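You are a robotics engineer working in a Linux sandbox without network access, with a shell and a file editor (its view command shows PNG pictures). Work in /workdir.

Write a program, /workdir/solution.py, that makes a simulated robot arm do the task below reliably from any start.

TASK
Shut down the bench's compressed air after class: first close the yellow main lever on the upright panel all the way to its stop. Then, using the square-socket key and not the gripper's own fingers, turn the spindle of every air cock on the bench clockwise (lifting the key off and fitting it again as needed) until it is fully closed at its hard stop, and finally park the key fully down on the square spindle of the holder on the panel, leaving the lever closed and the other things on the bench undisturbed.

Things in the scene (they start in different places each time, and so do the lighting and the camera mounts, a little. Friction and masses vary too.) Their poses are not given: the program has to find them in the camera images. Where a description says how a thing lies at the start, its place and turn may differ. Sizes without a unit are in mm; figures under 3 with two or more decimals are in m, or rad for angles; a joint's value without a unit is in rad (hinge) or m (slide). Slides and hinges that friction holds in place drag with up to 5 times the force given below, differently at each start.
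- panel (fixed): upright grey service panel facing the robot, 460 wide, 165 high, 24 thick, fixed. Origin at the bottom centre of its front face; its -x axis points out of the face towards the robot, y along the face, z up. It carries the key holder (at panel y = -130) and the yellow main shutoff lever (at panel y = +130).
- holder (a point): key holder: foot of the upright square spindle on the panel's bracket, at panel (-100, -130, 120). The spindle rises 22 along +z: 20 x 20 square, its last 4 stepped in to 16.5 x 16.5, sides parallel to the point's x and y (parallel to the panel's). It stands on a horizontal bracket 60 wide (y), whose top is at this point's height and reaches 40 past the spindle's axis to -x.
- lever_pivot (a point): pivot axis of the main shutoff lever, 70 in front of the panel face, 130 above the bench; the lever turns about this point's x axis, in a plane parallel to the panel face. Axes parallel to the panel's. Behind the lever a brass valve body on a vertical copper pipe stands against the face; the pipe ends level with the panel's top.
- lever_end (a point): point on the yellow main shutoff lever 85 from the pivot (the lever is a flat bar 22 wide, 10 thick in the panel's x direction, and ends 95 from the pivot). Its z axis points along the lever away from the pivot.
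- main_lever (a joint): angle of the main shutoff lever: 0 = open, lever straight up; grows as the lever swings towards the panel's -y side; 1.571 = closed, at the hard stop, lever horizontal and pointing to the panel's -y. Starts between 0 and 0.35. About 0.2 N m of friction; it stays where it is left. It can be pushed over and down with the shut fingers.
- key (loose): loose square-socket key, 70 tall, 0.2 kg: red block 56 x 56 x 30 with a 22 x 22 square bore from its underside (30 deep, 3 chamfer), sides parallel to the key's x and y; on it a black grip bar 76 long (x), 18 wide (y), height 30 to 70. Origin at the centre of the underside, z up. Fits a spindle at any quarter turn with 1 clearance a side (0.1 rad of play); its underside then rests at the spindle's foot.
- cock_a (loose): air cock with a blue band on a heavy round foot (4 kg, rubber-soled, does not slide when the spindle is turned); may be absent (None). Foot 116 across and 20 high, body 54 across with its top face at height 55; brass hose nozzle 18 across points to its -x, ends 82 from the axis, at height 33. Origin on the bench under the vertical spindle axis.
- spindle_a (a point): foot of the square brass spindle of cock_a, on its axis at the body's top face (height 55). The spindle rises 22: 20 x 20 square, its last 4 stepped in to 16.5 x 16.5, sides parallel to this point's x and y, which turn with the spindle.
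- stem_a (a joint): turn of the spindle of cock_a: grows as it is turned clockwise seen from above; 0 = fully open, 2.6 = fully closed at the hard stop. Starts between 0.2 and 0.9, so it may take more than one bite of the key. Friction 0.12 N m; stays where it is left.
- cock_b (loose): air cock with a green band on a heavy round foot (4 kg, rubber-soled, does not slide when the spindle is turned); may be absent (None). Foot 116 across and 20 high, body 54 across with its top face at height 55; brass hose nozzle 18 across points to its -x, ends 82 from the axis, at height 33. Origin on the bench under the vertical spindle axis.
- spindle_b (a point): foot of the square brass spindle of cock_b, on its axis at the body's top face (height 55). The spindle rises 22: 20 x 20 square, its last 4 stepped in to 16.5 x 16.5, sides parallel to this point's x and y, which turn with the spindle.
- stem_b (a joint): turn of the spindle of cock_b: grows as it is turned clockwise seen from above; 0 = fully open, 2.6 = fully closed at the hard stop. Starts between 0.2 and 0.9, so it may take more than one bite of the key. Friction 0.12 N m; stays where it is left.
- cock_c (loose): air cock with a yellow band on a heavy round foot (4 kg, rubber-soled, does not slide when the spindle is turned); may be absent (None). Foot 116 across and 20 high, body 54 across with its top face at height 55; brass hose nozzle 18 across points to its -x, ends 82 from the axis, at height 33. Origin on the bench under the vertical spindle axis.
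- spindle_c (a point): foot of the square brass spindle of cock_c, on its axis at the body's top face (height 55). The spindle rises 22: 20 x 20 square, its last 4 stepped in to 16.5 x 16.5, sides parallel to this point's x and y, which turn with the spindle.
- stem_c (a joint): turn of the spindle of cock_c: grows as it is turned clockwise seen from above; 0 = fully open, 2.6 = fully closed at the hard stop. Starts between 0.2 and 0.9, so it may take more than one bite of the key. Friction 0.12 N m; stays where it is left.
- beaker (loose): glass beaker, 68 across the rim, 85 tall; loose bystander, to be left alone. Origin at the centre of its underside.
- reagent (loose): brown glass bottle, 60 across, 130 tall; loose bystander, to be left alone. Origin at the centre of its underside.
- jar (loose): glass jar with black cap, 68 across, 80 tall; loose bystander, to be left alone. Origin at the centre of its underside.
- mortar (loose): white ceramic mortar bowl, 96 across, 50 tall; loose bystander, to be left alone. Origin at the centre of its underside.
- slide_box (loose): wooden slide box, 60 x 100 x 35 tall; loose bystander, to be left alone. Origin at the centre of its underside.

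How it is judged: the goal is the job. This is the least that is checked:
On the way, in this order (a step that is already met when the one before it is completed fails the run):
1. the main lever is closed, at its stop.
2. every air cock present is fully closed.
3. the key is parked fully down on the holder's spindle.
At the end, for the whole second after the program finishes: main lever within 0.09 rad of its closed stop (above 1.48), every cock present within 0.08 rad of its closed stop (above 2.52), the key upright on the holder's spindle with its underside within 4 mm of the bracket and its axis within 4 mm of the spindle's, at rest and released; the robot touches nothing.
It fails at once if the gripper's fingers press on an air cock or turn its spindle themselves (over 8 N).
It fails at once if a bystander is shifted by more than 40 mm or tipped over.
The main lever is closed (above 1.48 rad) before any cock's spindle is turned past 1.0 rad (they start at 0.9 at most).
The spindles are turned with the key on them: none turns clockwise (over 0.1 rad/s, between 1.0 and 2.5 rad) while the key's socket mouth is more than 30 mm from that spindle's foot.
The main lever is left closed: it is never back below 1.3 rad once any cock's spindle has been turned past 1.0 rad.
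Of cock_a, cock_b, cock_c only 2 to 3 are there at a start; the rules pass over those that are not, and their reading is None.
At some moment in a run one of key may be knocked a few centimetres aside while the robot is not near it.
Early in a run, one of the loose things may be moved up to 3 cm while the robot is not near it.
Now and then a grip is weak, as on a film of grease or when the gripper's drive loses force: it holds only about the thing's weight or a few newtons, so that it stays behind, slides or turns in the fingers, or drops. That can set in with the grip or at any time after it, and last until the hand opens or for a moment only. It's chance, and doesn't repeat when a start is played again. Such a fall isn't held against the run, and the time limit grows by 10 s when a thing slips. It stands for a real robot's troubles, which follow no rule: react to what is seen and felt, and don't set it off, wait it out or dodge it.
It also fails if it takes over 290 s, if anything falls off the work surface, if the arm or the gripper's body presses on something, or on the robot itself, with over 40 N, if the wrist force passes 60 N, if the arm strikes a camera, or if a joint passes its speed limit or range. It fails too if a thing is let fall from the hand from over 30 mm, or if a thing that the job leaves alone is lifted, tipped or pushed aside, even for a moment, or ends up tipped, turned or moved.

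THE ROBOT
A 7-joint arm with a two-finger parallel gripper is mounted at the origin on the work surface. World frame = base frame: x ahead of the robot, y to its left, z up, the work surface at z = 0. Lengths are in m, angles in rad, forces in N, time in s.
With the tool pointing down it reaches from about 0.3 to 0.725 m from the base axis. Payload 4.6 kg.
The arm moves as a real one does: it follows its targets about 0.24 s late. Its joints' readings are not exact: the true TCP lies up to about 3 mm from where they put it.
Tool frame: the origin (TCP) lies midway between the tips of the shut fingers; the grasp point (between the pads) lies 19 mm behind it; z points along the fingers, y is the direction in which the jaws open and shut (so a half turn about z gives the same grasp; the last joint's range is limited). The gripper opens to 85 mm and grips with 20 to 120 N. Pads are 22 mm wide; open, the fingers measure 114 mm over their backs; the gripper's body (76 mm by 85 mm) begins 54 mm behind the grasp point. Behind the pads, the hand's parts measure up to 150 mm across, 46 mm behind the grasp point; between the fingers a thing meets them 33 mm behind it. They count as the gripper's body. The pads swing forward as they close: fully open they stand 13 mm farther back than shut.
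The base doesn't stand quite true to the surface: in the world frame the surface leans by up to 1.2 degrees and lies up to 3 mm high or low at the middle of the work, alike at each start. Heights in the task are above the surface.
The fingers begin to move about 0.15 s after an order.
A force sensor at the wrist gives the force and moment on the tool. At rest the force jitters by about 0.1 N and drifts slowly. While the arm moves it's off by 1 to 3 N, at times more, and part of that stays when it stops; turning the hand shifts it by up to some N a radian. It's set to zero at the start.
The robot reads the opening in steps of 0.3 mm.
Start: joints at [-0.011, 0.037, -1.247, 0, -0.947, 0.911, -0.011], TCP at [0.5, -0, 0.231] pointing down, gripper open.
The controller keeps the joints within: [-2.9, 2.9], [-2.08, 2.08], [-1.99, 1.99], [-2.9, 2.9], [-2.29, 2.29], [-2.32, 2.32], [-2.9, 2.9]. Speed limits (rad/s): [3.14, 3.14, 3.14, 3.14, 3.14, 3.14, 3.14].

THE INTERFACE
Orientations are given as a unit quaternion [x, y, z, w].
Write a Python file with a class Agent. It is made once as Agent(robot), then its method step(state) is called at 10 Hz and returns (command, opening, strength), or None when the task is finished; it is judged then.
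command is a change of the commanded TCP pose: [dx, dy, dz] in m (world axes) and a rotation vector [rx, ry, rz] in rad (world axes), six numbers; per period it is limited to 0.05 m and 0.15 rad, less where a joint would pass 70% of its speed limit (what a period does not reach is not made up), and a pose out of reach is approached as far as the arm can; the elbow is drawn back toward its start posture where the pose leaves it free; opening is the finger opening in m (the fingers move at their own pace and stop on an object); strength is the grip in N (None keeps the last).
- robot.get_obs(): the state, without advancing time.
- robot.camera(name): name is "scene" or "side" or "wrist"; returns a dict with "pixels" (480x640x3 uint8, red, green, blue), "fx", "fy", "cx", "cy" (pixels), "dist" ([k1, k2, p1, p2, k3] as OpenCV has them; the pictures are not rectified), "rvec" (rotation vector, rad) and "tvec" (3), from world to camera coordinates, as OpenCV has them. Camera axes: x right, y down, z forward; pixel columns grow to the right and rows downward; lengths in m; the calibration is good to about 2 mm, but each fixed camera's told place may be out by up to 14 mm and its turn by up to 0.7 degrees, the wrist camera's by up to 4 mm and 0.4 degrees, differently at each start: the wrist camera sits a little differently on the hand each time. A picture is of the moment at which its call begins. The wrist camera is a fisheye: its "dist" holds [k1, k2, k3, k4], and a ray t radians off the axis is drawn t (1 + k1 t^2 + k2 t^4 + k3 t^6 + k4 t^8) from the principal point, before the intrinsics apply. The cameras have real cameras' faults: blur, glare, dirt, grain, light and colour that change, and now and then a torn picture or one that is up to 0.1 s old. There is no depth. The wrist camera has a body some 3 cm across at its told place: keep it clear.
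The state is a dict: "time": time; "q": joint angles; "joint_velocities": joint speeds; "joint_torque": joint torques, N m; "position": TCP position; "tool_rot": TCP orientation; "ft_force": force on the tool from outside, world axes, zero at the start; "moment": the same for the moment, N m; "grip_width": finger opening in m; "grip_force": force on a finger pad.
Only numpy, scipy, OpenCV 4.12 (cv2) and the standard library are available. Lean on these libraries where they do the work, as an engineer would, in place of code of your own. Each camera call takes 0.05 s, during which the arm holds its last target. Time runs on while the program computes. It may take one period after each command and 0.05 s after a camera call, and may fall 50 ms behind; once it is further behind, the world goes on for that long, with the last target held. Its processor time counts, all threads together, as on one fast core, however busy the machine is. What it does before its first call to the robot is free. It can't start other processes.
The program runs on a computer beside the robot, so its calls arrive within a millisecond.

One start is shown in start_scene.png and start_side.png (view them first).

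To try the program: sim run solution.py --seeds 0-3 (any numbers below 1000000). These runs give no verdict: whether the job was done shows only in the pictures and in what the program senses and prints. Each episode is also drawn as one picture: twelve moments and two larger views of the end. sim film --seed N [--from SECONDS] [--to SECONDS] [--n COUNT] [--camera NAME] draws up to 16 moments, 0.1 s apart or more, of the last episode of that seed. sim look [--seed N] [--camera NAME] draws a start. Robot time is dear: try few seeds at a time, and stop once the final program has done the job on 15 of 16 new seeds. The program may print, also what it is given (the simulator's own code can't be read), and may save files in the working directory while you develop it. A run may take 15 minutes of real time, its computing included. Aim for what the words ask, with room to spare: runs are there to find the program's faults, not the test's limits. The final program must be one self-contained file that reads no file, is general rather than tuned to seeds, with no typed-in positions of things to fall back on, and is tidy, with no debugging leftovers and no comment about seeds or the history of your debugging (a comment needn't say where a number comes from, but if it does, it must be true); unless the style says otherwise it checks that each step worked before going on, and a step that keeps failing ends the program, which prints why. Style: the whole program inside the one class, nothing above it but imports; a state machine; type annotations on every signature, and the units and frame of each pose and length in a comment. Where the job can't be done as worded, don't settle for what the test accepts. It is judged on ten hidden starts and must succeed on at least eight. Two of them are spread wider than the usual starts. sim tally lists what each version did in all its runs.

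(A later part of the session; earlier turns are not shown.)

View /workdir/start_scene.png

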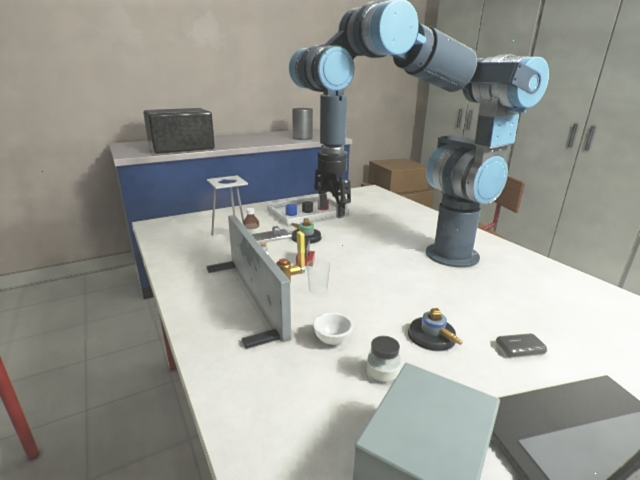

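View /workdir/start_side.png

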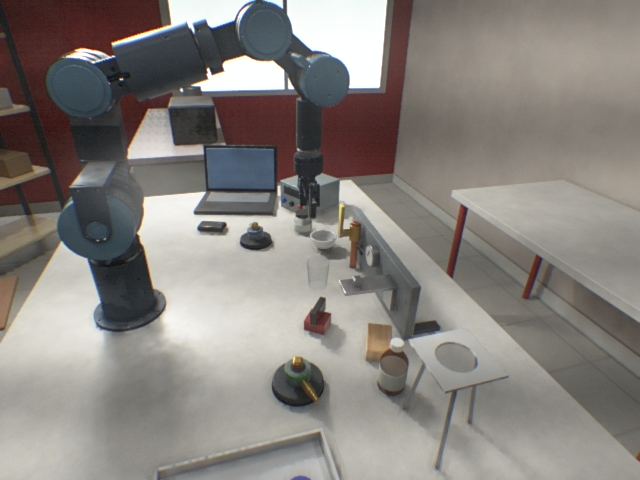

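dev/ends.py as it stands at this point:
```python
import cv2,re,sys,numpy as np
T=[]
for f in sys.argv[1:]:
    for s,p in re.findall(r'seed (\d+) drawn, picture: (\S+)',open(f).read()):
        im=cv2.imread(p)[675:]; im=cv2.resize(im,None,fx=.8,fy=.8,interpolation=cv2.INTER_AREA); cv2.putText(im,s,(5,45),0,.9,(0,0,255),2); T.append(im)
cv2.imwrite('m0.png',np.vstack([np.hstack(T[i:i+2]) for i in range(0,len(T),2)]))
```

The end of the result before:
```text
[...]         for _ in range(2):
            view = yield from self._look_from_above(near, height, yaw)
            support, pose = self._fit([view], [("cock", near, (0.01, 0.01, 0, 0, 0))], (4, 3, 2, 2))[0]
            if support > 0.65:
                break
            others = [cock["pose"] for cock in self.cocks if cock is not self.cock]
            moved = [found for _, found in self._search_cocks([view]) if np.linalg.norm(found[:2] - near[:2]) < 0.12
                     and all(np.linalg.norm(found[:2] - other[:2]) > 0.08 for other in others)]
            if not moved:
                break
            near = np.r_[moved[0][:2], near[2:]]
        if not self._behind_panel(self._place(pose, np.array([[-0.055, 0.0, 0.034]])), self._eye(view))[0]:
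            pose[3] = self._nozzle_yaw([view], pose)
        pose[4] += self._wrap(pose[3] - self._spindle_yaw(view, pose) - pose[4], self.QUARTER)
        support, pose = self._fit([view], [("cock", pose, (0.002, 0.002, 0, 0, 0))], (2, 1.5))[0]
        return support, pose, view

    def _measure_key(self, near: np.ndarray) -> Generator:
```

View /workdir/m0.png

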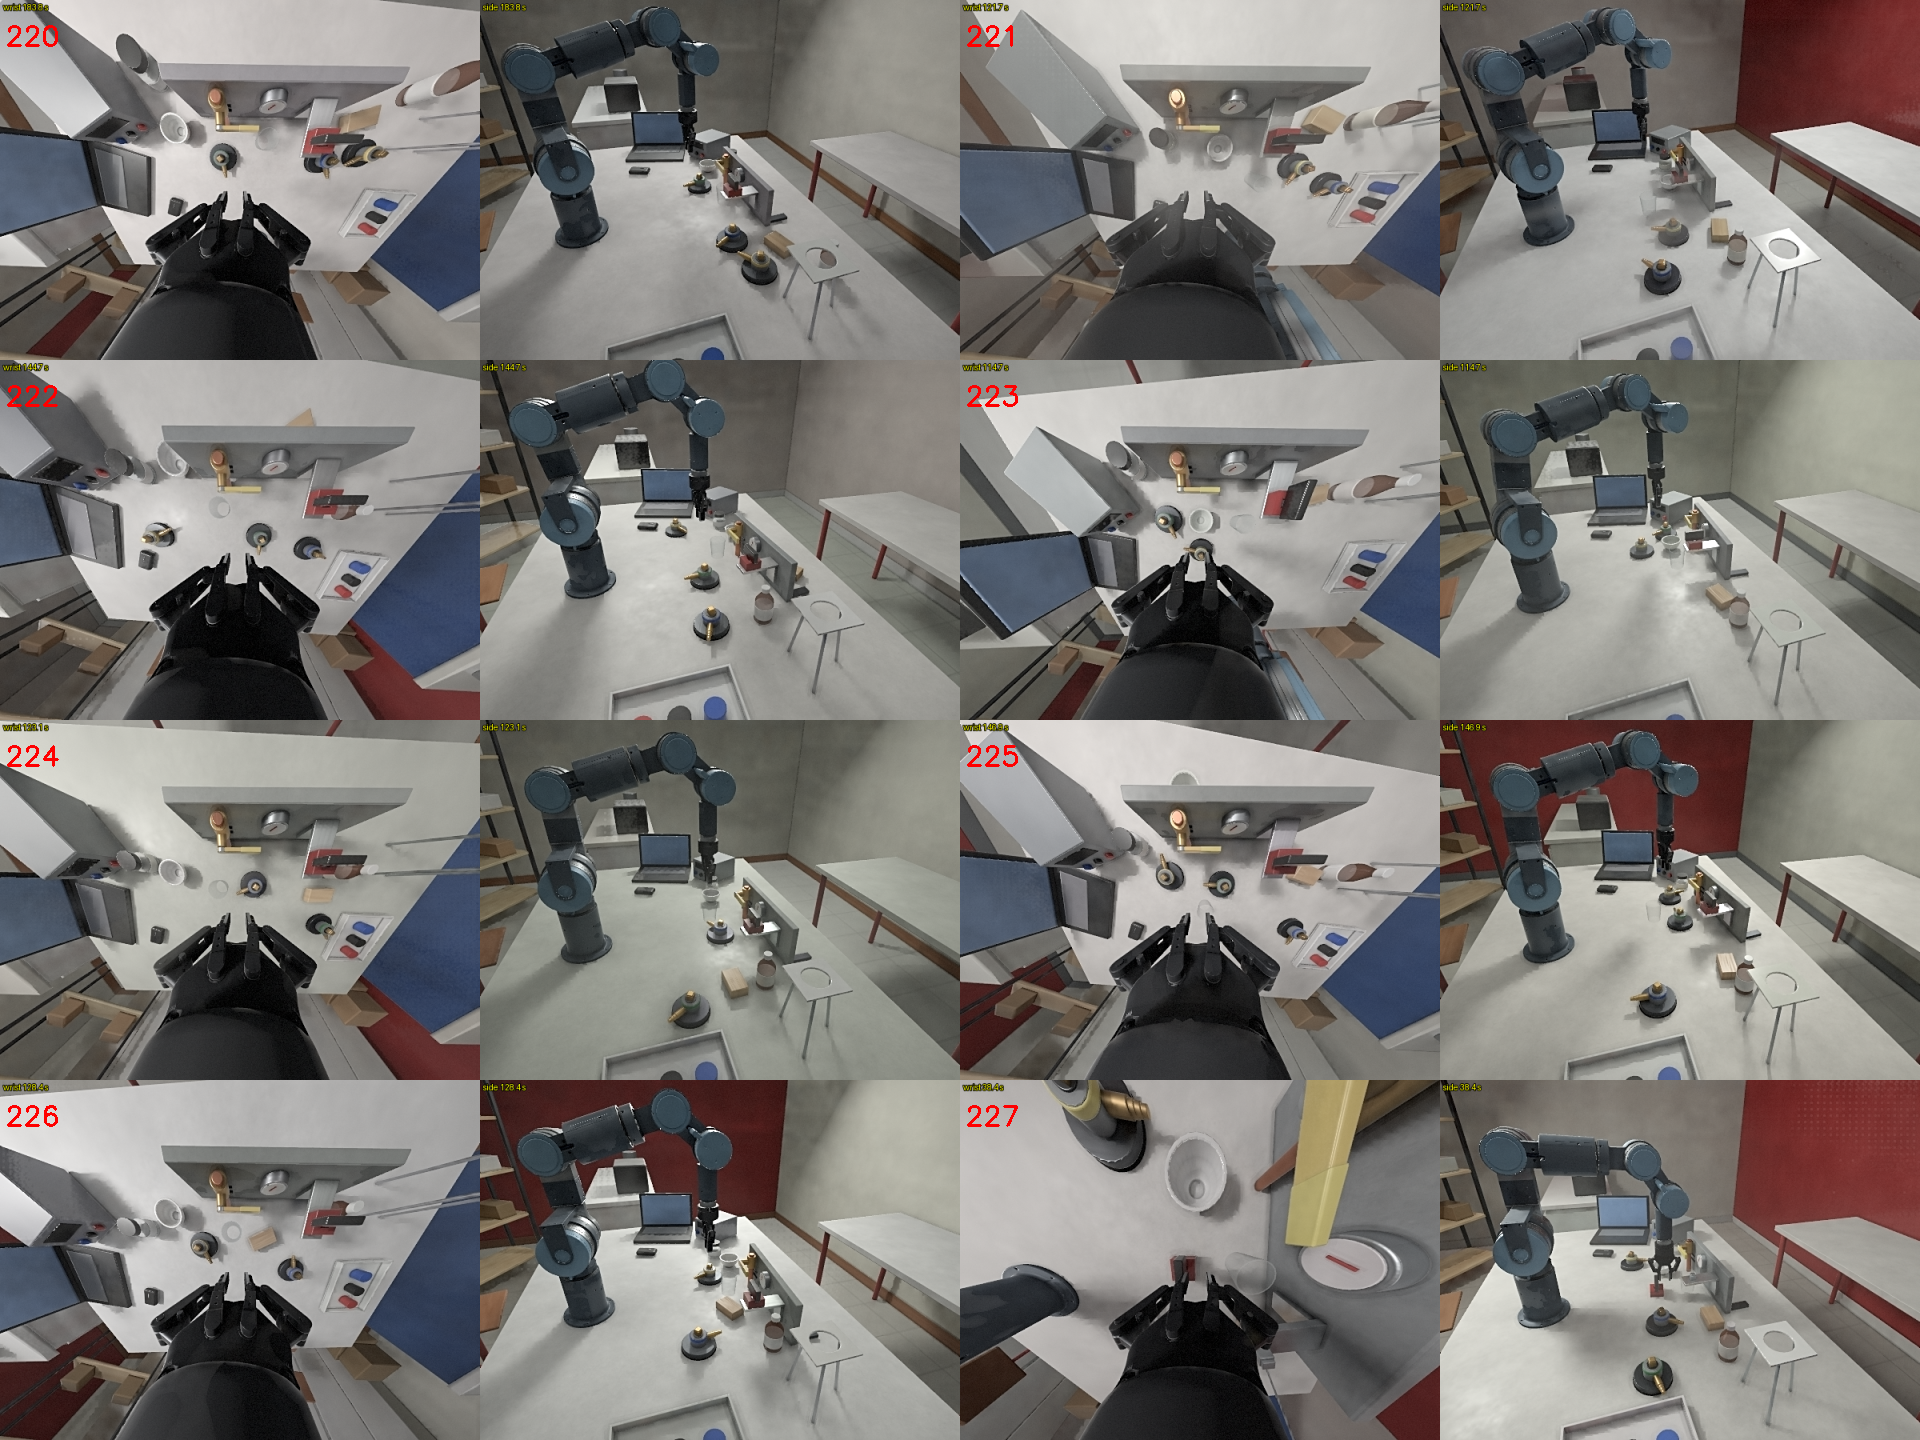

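```bash
cd /workdir && sim run solution.py --seeds 228-235 > o228.txt 2>&1; cat o228.txt
```

```text
seed 228: ran (155.72 s, 3.23 s of it while the program computed)
  peaks (forces smoothed over 0.04 s; joint_speed as a share of its limit): {'wrist_N': 33.97, 'joint_speed': 0.49}
  printed:
    30 s: lever closed: stop felt, seen at 1.55 rad; 3 cocks to close
    74 s: cock closed: stop felt 1 time(s), stem seen at 2.63 rad
    103 s: cock closed: stop felt 1 time(s), stem seen at 2.60 rad
    131 s: cock closed: stop felt 1 time(s), stem seen at 2.60 rad
    154 s: key parked: seen 1.6 mm from the holder's foot; lever seen at 1.57 rad
seed 229: ran (139.69 s, 4.59 s of it while the program computed)
  peaks (forces smoothed over 0.04 s; joint_speed as a share of its limit): {'wrist_N': 21.75, 'joint_speed': 0.49}
  printed:
    29 s: lever closed: stop felt, seen at 1.53 rad; 2 cocks to close
    49 s: a cock stands too close to the panel's fittings for the key and is slid clear
    94 s: cock closed: stop felt 1 time(s), stem seen at 2.59 rad
    119 s: cock closed: stop felt 1 time(s), stem seen at 2.60 rad
    138 s: key parked: seen 1.0 mm from the holder's foot; lever seen at 1.52 rad
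seed 230: ran (141.89 s, 3.39 s of it while the program computed)
  peaks (forces smoothed over 0.04 s; joint_speed as a share of its limit): {'wrist_N': 19.51, 'joint_speed': 0.49}
  printed:
    29 s: lever closed: stop felt, seen at 1.54 rad; 3 cocks to close
    68 s: cock closed: stop felt 1 time(s), stem seen at 2.62 rad
    94 s: cock closed: stop felt 1 time(s), stem seen at 2.61 rad
    119 s: cock closed: stop felt 1 time(s), stem seen at 2.60 rad
    140 s: key parked: seen 1.1 mm from the holder's foot; lever seen at 1.53 rad
seed 231: ran (115.92 s, 2.73 s of it while the program computed)
  peaks (forces smoothed over 0.04 s; joint_speed as a share of its limit): {'wrist_N': 34.05, 'joint_speed': 0.49}
  printed:
    29 s: lever closed: stop felt, seen at 1.53 rad; 2 cocks to close
    69 s: cock closed: stop felt 1 time(s), stem seen at 2.62 rad
    93 s: cock closed: stop felt 1 time(s), stem seen at 2.59 rad
    114 s: key parked: seen 1.1 mm from the holder's foot; lever seen at 1.54 rad
seed 232: ran (118.83 s, 2.73 s of it while the program computed)
  peaks (forces smoothed over 0.04 s; joint_speed as a share of its limit): {'wrist_N': 30.79, 'joint_speed': 0.49}
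  printed:
    29 s: lever closed: stop felt, seen at 1.53 rad; 2 cocks to close
    71 s: cock closed: stop felt 1 time(s), stem seen at 2.61 rad
    97 s: cock closed: stop felt 1 time(s), stem seen at 2.63 rad
    117 s: key parked: seen 1.6 mm from the holder's foot; lever seen at 1.52 rad
seed 233: ran (144.39 s, 3.14 s of it while the program computed)
  peaks (forces smoothed over 0.04 s; joint_speed as a share of its limit): {'wrist_N': 30.86, 'joint_speed': 0.49}
  printed:
    29 s: lever closed: stop felt, seen at 1.55 rad; 2 cocks to close
    96 s: cock closed: stop felt 1 time(s), stem seen at 2.60 rad
    123 s: cock closed: stop felt 1 time(s), stem seen at 2.62 rad
    143 s: key parked: seen 0.5 mm from the holder's foot; lever seen at 1.54 rad
seed 234: ran (148.99 s, 3.39 s of it while the program computed)
  peaks (forces smoothed over 0.04 s; joint_speed as a share of its limit): {'wrist_N': 26.19, 'joint_speed': 0.49}
  printed:
    29 s: lever closed: stop felt, seen at 1.53 rad; 3 cocks to close
    73 s: cock closed: stop felt 1 time(s), stem seen at 2.60 rad
    100 s: cock closed: stop felt 1 time(s), stem seen at 2.61 rad
    128 s: cock closed: stop felt 1 time(s), stem seen at 2.59 rad
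    148 s: key parked: seen 1.2 mm from the holder's foot; lever seen at 1.52 rad
seed 235: ran (157.04 s, 3.59 s of it while the program computed)
  peaks (forces smoothed over 0.04 s; joint_speed as a share of its limit): {'wrist_N': 24.8, 'joint_speed': 0.49}
  printed:
    29 s: lever closed: stop felt, seen at 1.59 rad; 2 cocks to close
    69 s: cock closed: stop felt 1 time(s), stem seen at 2.61 rad
    73 s: a cock stands too close to the panel's fittings for the key and is slid clear
    136 s: cock closed: stop felt 1 time(s), stem seen at 2.63 rad
    156 s: key parked: seen 0.9 mm from the holder's foot; lever seen at 1.59 rad
seed 228 drawn, picture: /workdir/pics/film_113_228.png
seed 229 drawn, picture: /workdir/pics/film_113_229.png
seed 230 drawn, picture: /workdir/pics/film_113_230.png
seed 231 drawn, picture: /workdir/pics/film_113_231.png
seed 232 drawn, picture: /workdir/pics/film_113_232.png
seed 233 drawn, picture: /workdir/pics/film_113_233.png
seed 234 drawn, picture: /workdir/pics/film_113_234.png
seed 235 drawn, picture: /workdir/pics/film_113_235.png
8 run
```

```bash
cd /workdir && python3 dev/ends.py o228.txt; cp m0.png m1.png; sim run solution.py --seeds 236-243 > o236.txt 2>&1; cat o236.txt; python3 dev/ends.py o236.txt; sim tally | tail -30
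```

View /workdir/m1.png

View /workdir/m0.png

```text
seed 236: ran (145.74 s, 3.64 s of it while the program computed)
  peaks (forces smoothed over 0.04 s; joint_speed as a share of its limit): {'wrist_N': 19.89, 'joint_speed': 0.49}
  printed:
    30 s: lever closed: stop felt, seen at 1.54 rad; 3 cocks to close
    70 s: cock closed: stop felt 1 time(s), stem seen at 2.61 rad
    98 s: cock closed: stop felt 0 time(s), stem seen at 2.63 rad
    124 s: cock closed: stop felt 1 time(s), stem seen at 2.60 rad
    144 s: key parked: seen 0.8 mm from the holder's foot; lever seen at 1.54 rad
seed 237: ran (204.92 s, 4.22 s of it while the program computed)
  peaks (forces smoothed over 0.04 s; joint_speed as a share of its limit): {'wrist_N': 26.18, 'joint_speed': 0.49}
  printed:
    30 s: lever closed: stop felt, seen at 1.56 rad; 3 cocks to close
    127 s: cock closed: stop felt 1 time(s), stem seen at 2.60 rad
    155 s: cock closed: stop felt 1 time(s), stem seen at 2.59 rad
    182 s: cock closed: stop felt 1 time(s), stem seen at 2.61 rad
    203 s: key parked: seen 0.9 mm from the holder's foot; lever seen at 1.56 rad
seed 238: ran (114.7 s, 3.3 s of it while the program computed)
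  peaks (forces smoothed over 0.04 s; joint_speed as a share of its limit): {'wrist_N': 22.31, 'joint_speed': 0.52}
  printed:
    29 s: lever closed: stop felt, seen at 1.52 rad; 2 cocks to close
    69 s: cock closed: stop felt 1 time(s), stem seen at 2.62 rad
    93 s: cock closed: stop felt 1 time(s), stem seen at 2.58 rad
    113 s: key parked: seen 1.6 mm from the holder's foot; lever seen at 1.51 rad
seed 239: ran (145.05 s, 3.45 s of it while the program computed)
  peaks (forces smoothed over 0.04 s; joint_speed as a share of its limit): {'wrist_N': 29.38, 'joint_speed': 0.49}
  printed:
    30 s: lever closed: stop felt, seen at 1.55 rad; 3 cocks to close
    69 s: cock closed: stop felt 1 time(s), stem seen at 2.58 rad
    94 s: cock closed: stop felt 1 time(s), stem seen at 2.60 rad
    123 s: cock closed: stop felt 1 time(s), stem seen at 2.61 rad
    144 s: key parked: seen 1.0 mm from the holder's foot; lever seen at 1.54 rad
seed 240: ran (150.67 s, 2.98 s of it while the program computed)
  peaks (forces smoothed over 0.04 s; joint_speed as a share of its limit): {'wrist_N': 19.32, 'joint_speed': 0.49}
  printed:
    28 s: lever closed: stop felt, seen at 1.52 rad; 3 cocks to close
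    41 s: the grip feels weak
    73 s: cock closed: stop felt 1 time(s), stem seen at 2.61 rad
    102 s: cock closed: stop felt 1 time(s), stem seen at 2.59 rad
    129 s: cock closed: stop felt 1 time(s), stem seen at 2.62 rad
    149 s: key parked: seen 1.4 mm from the holder's foot; lever seen at 1.52 rad
seed 241: ran (115.57 s, 2.88 s of it while the program computed)
  peaks (forces smoothed over 0.04 s; joint_speed as a share of its limit): {'wrist_N': 36.76, 'joint_speed': 0.49}
  printed:
    29 s: lever closed: stop felt, seen at 1.54 rad; 2 cocks to close
    68 s: cock closed: stop felt 1 time(s), stem seen at 2.60 rad
    94 s: cock closed: stop felt 1 time(s), stem seen at 2.60 rad
    114 s: key parked: seen 1.3 mm from the holder's foot; lever seen at 1.54 rad
seed 242: ran (154.28 s, 3.33 s of it while the program computed)
  peaks (forces smoothed over 0.04 s; joint_speed as a share of its limit): {'wrist_N': 34.49, 'joint_speed': 0.49}
  printed:
    29 s: lever closed: stop felt, seen at 1.51 rad; 2 cocks to close
    106 s: cock closed: stop felt 1 time(s), stem seen at 2.64 rad
    131 s: cock closed: stop felt 1 time(s), stem seen at 2.61 rad
    153 s: key parked: seen 0.8 mm from the holder's foot; lever seen at 1.50 rad
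seed 243: ran (243.14 s, 5.54 s of it while the program computed)
  peaks (forces smoothed over 0.04 s; joint_speed as a share of its limit): {'wrist_N': 39.27, 'joint_speed': 0.49}
  printed:
    29 s: lever closed: stop felt, seen at 1.53 rad; 3 cocks to close
    104 s: cock closed: stop felt 1 time(s), stem seen at 2.61 rad
    132 s: cock closed: stop felt 1 time(s), stem seen at 2.59 rad
    157 s: a cock stands too close to the panel's fittings for the key and is slid clear
    222 s: cock closed: stop felt 1 time(s), stem seen at 2.59 rad
    242 s: key parked: seen 0.4 mm from the holder's foot; lever seen at 1.51 rad
seed 236 drawn, picture: /workdir/pics/film_121_236.png
seed 237 drawn, picture: /workdir/pics/film_121_237.png
seed 238 drawn, picture: /workdir/pics/film_121_238.png
seed 239 drawn, picture: /workdir/pics/film_121_239.png
seed 240 drawn, picture: /workdir/pics/film_121_240.png
seed 241 drawn, picture: /workdir/pics/film_121_241.png
seed 242 drawn, picture: /workdir/pics/film_121_242.png
seed 243 drawn, picture: /workdir/pics/film_121_243.png
8 run
versions 1-17: 66 runs
version 18, dev/stop.py: 1 runs, on seeds 203; peak wrist force 27 N, highest fall 0 mm, largest shift of a thing to be left alone 0 mm
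version 19, solution.py: 16 runs, on seeds 204-219; peak wrist force 38 N, highest fall 1 mm, largest shift of a thing to be left alone 25 mm
version 20, dev/stop.py: 2 runs, on seeds 214,217; peak wrist force 36 N, highest fall 0 mm, largest shift of a thing to be left alone 2 mm
version 21, dev/stop.py: 1 runs, on seeds 206; peak wrist force 25 N, highest fall 0 mm, largest shift of a thing to be left alone 0 mm
version 22, dev/run.py: 4 runs, on seeds 206,213-214,217; peak wrist force 61 N, highest fall 0 mm, largest shift of a thing to be left alone 20 mm
version 23, dev/stop.py: 1 runs, on seeds 217; peak wrist force 33 N, highest fall 0 mm, largest shift of a thing to be left alone 0 mm
version 24, dev/stop.py: 2 runs, on seeds 214,217; peak wrist force 39 N, highest fall 0 mm, largest shift of a thing to be left alone 6 mm
version 25, dev/tow.py: 2 runs, on seeds 57,102; peak wrist force 26 N, highest fall 0 mm, largest shift of a thing to be left alone 0 mm
version 26, solution.py: 8 runs, on seeds 220-227; peak wrist force 61 N, highest fall 0 mm, largest shift of a thing to be left alone 1 mm
version 27, dev/stop.py: 1 runs, on seeds 227; peak wrist force 61 N, highest fall 0 mm, largest shift of a thing to be left alone 0 mm
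version 28, dev/stop.py: 1 runs, on seeds 227; peak wrist force 18 N, highest fall 0 mm, largest shift of a thing to be left alone 0 mm
version 29, solution.py as it stands: 16 runs, on seeds 228-243; peak wrist force 39 N, highest fall 0 mm, largest shift of a thing to be left alone 0 mm
```

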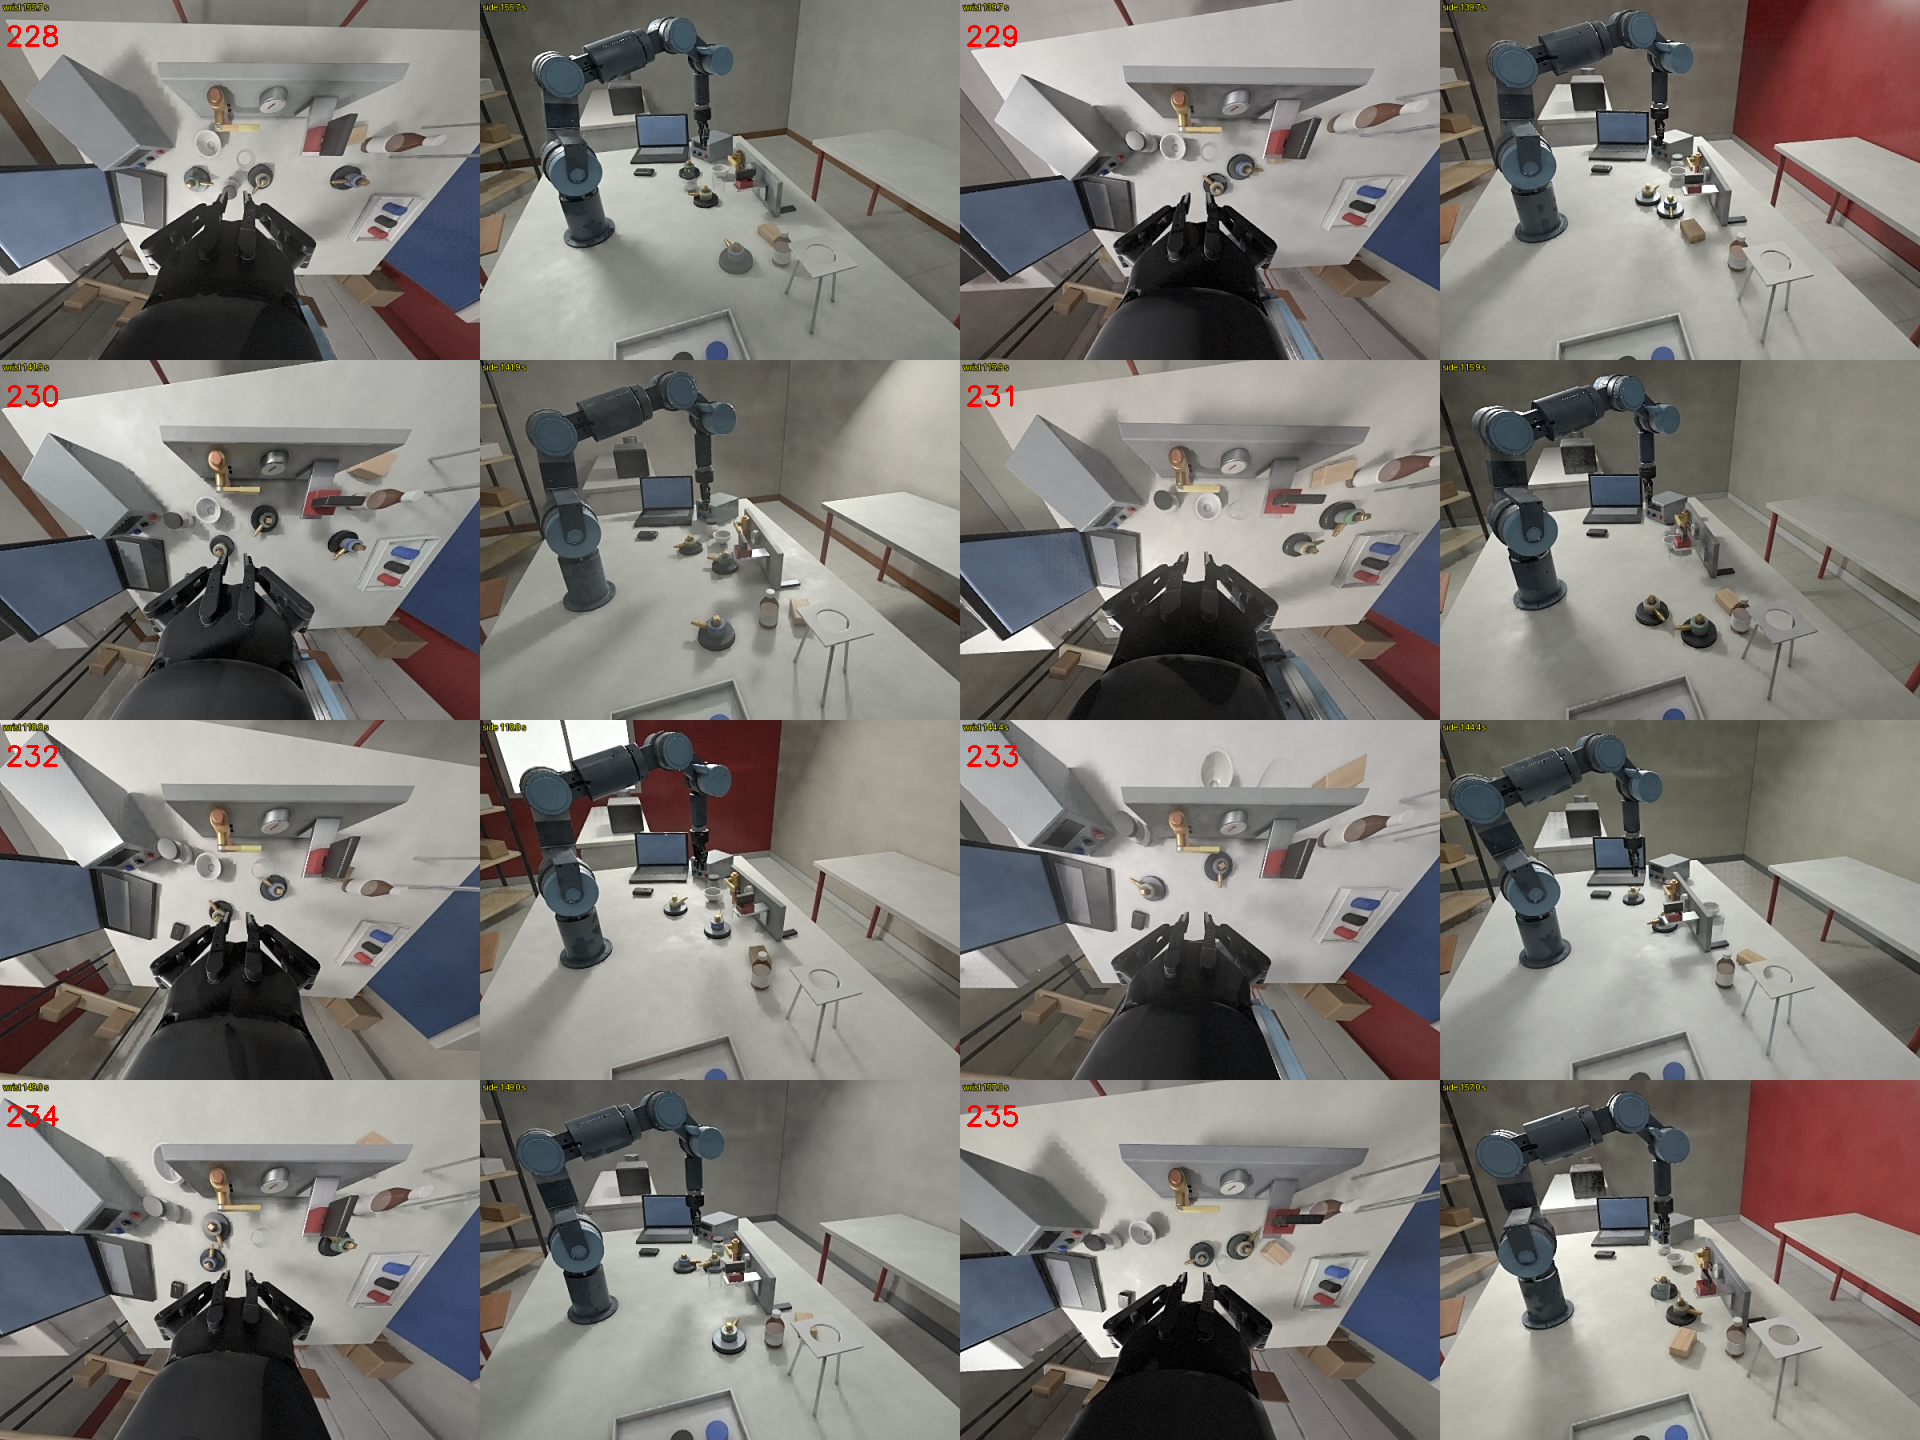

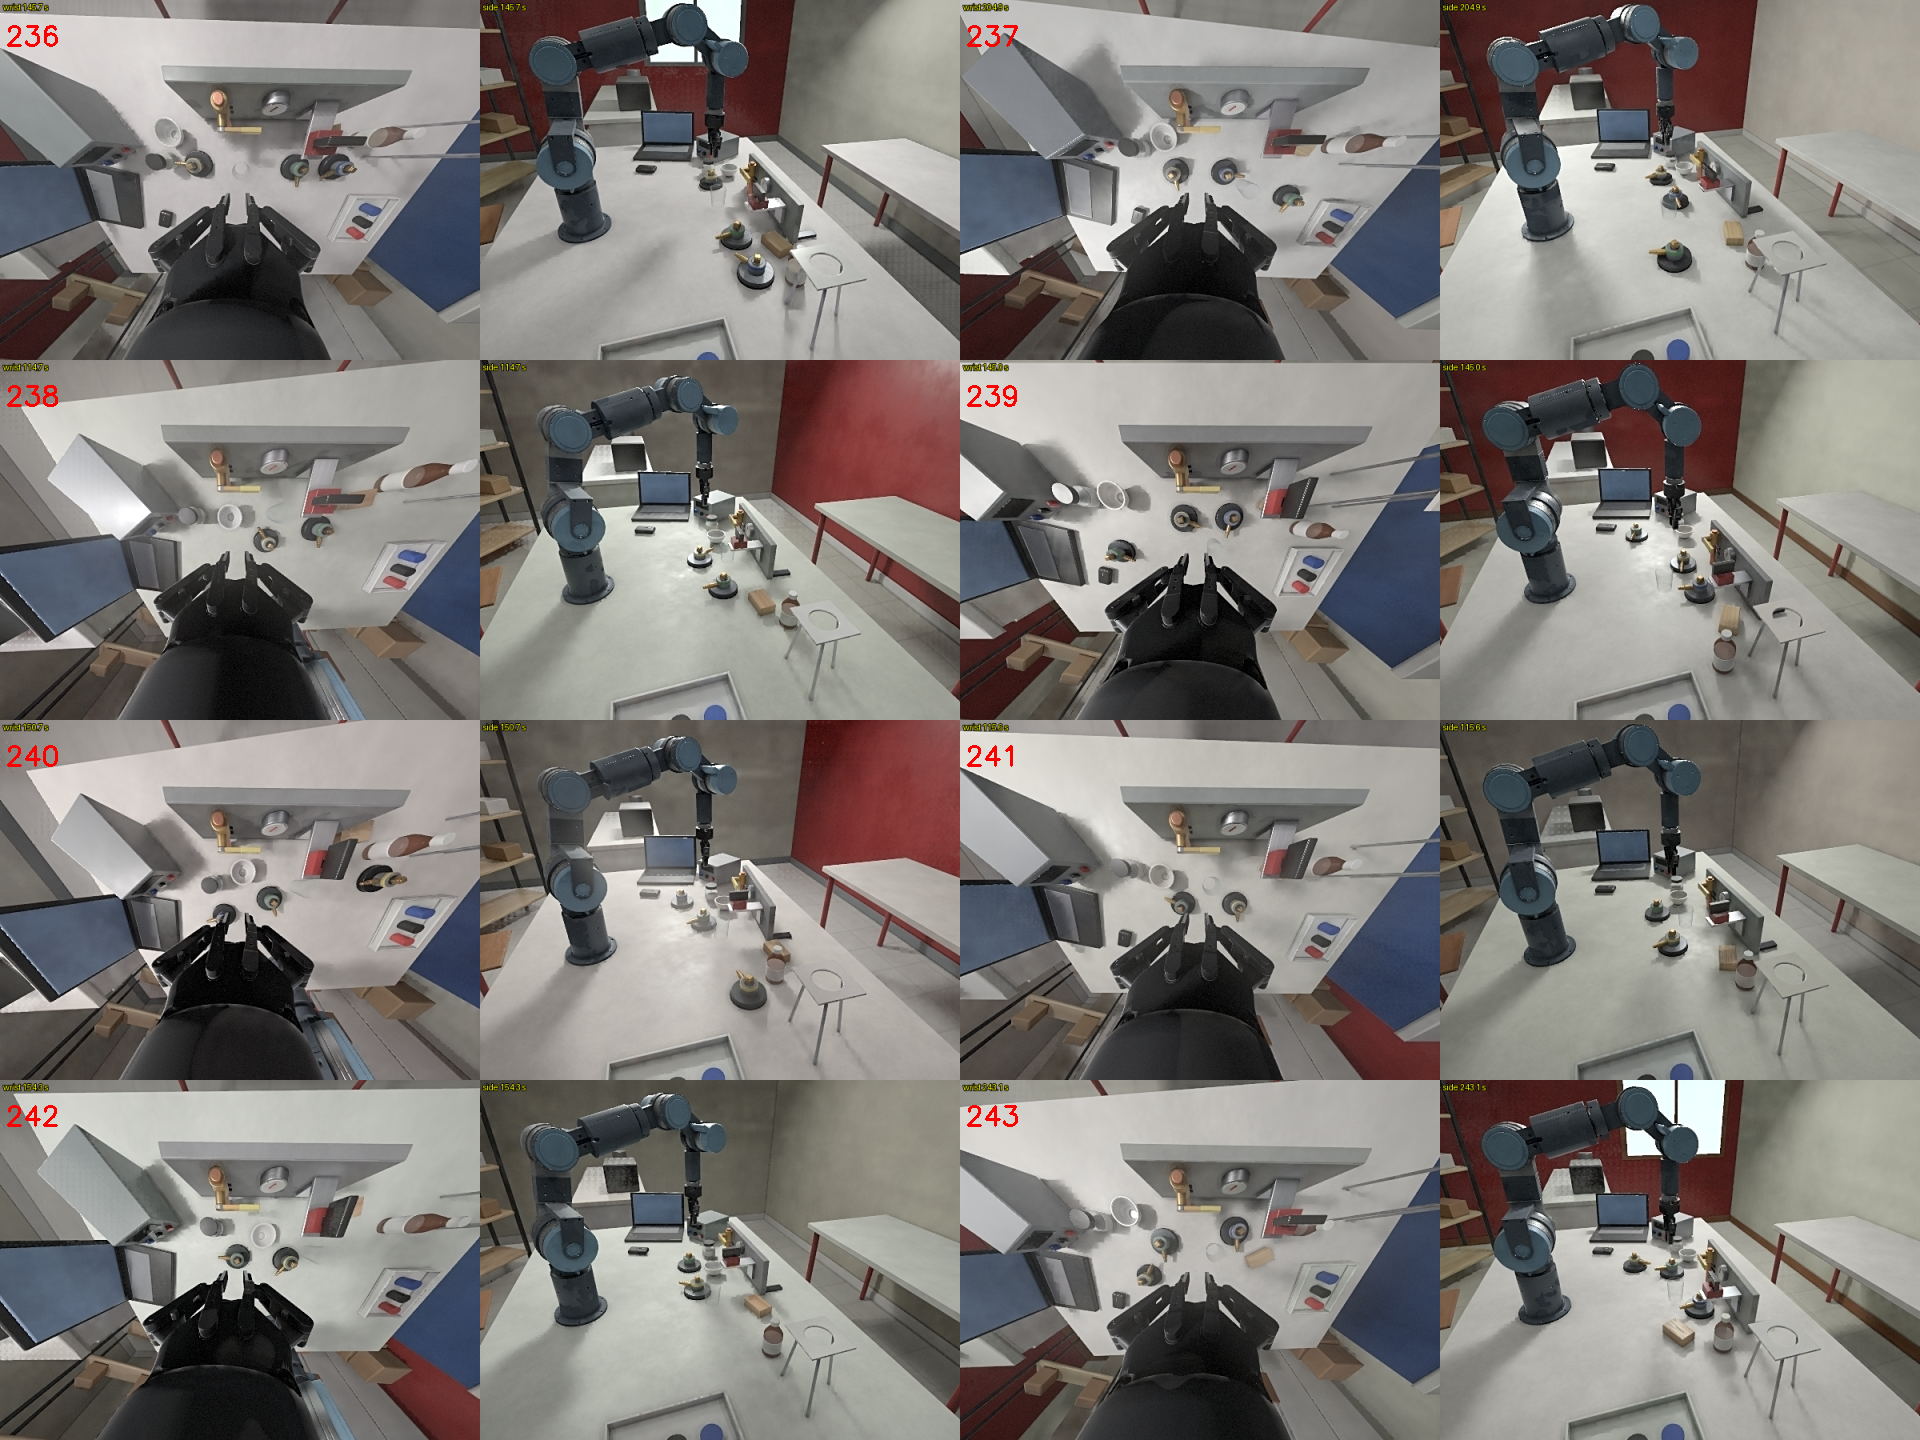

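```bash
cd /workdir && python3 - <<'E'
import ast
src=open('solution.py').read(); t=ast.parse(src)
print([type(n).__name__ for n in t.body], len(src.splitlines()))
print([f.name for f in ast.walk(t) if isinstance(f,ast.FunctionDef) and (f.returns is None or any(a.annotation is None and a.arg!='self' for a in f.args.args))])
E
grep -n -i -E "seed|debug|open\(|pickle|todo" solution.py; grep -c "print(" solution.py; sim tally | tail -1
```

```text
['ImportFrom', 'ImportFrom', 'ImportFrom', 'ImportFrom', 'Import', 'Import', 'ImportFrom', 'ImportFrom', 'ImportFrom', 'ImportFrom', 'ClassDef'] 1558
[]
1
version 29, solution.py as it stands: 16 runs, on seeds 228-243; peak wrist force 39 N, highest fall 0 mm, largest shift of a thing to be left alone 0 mm
```

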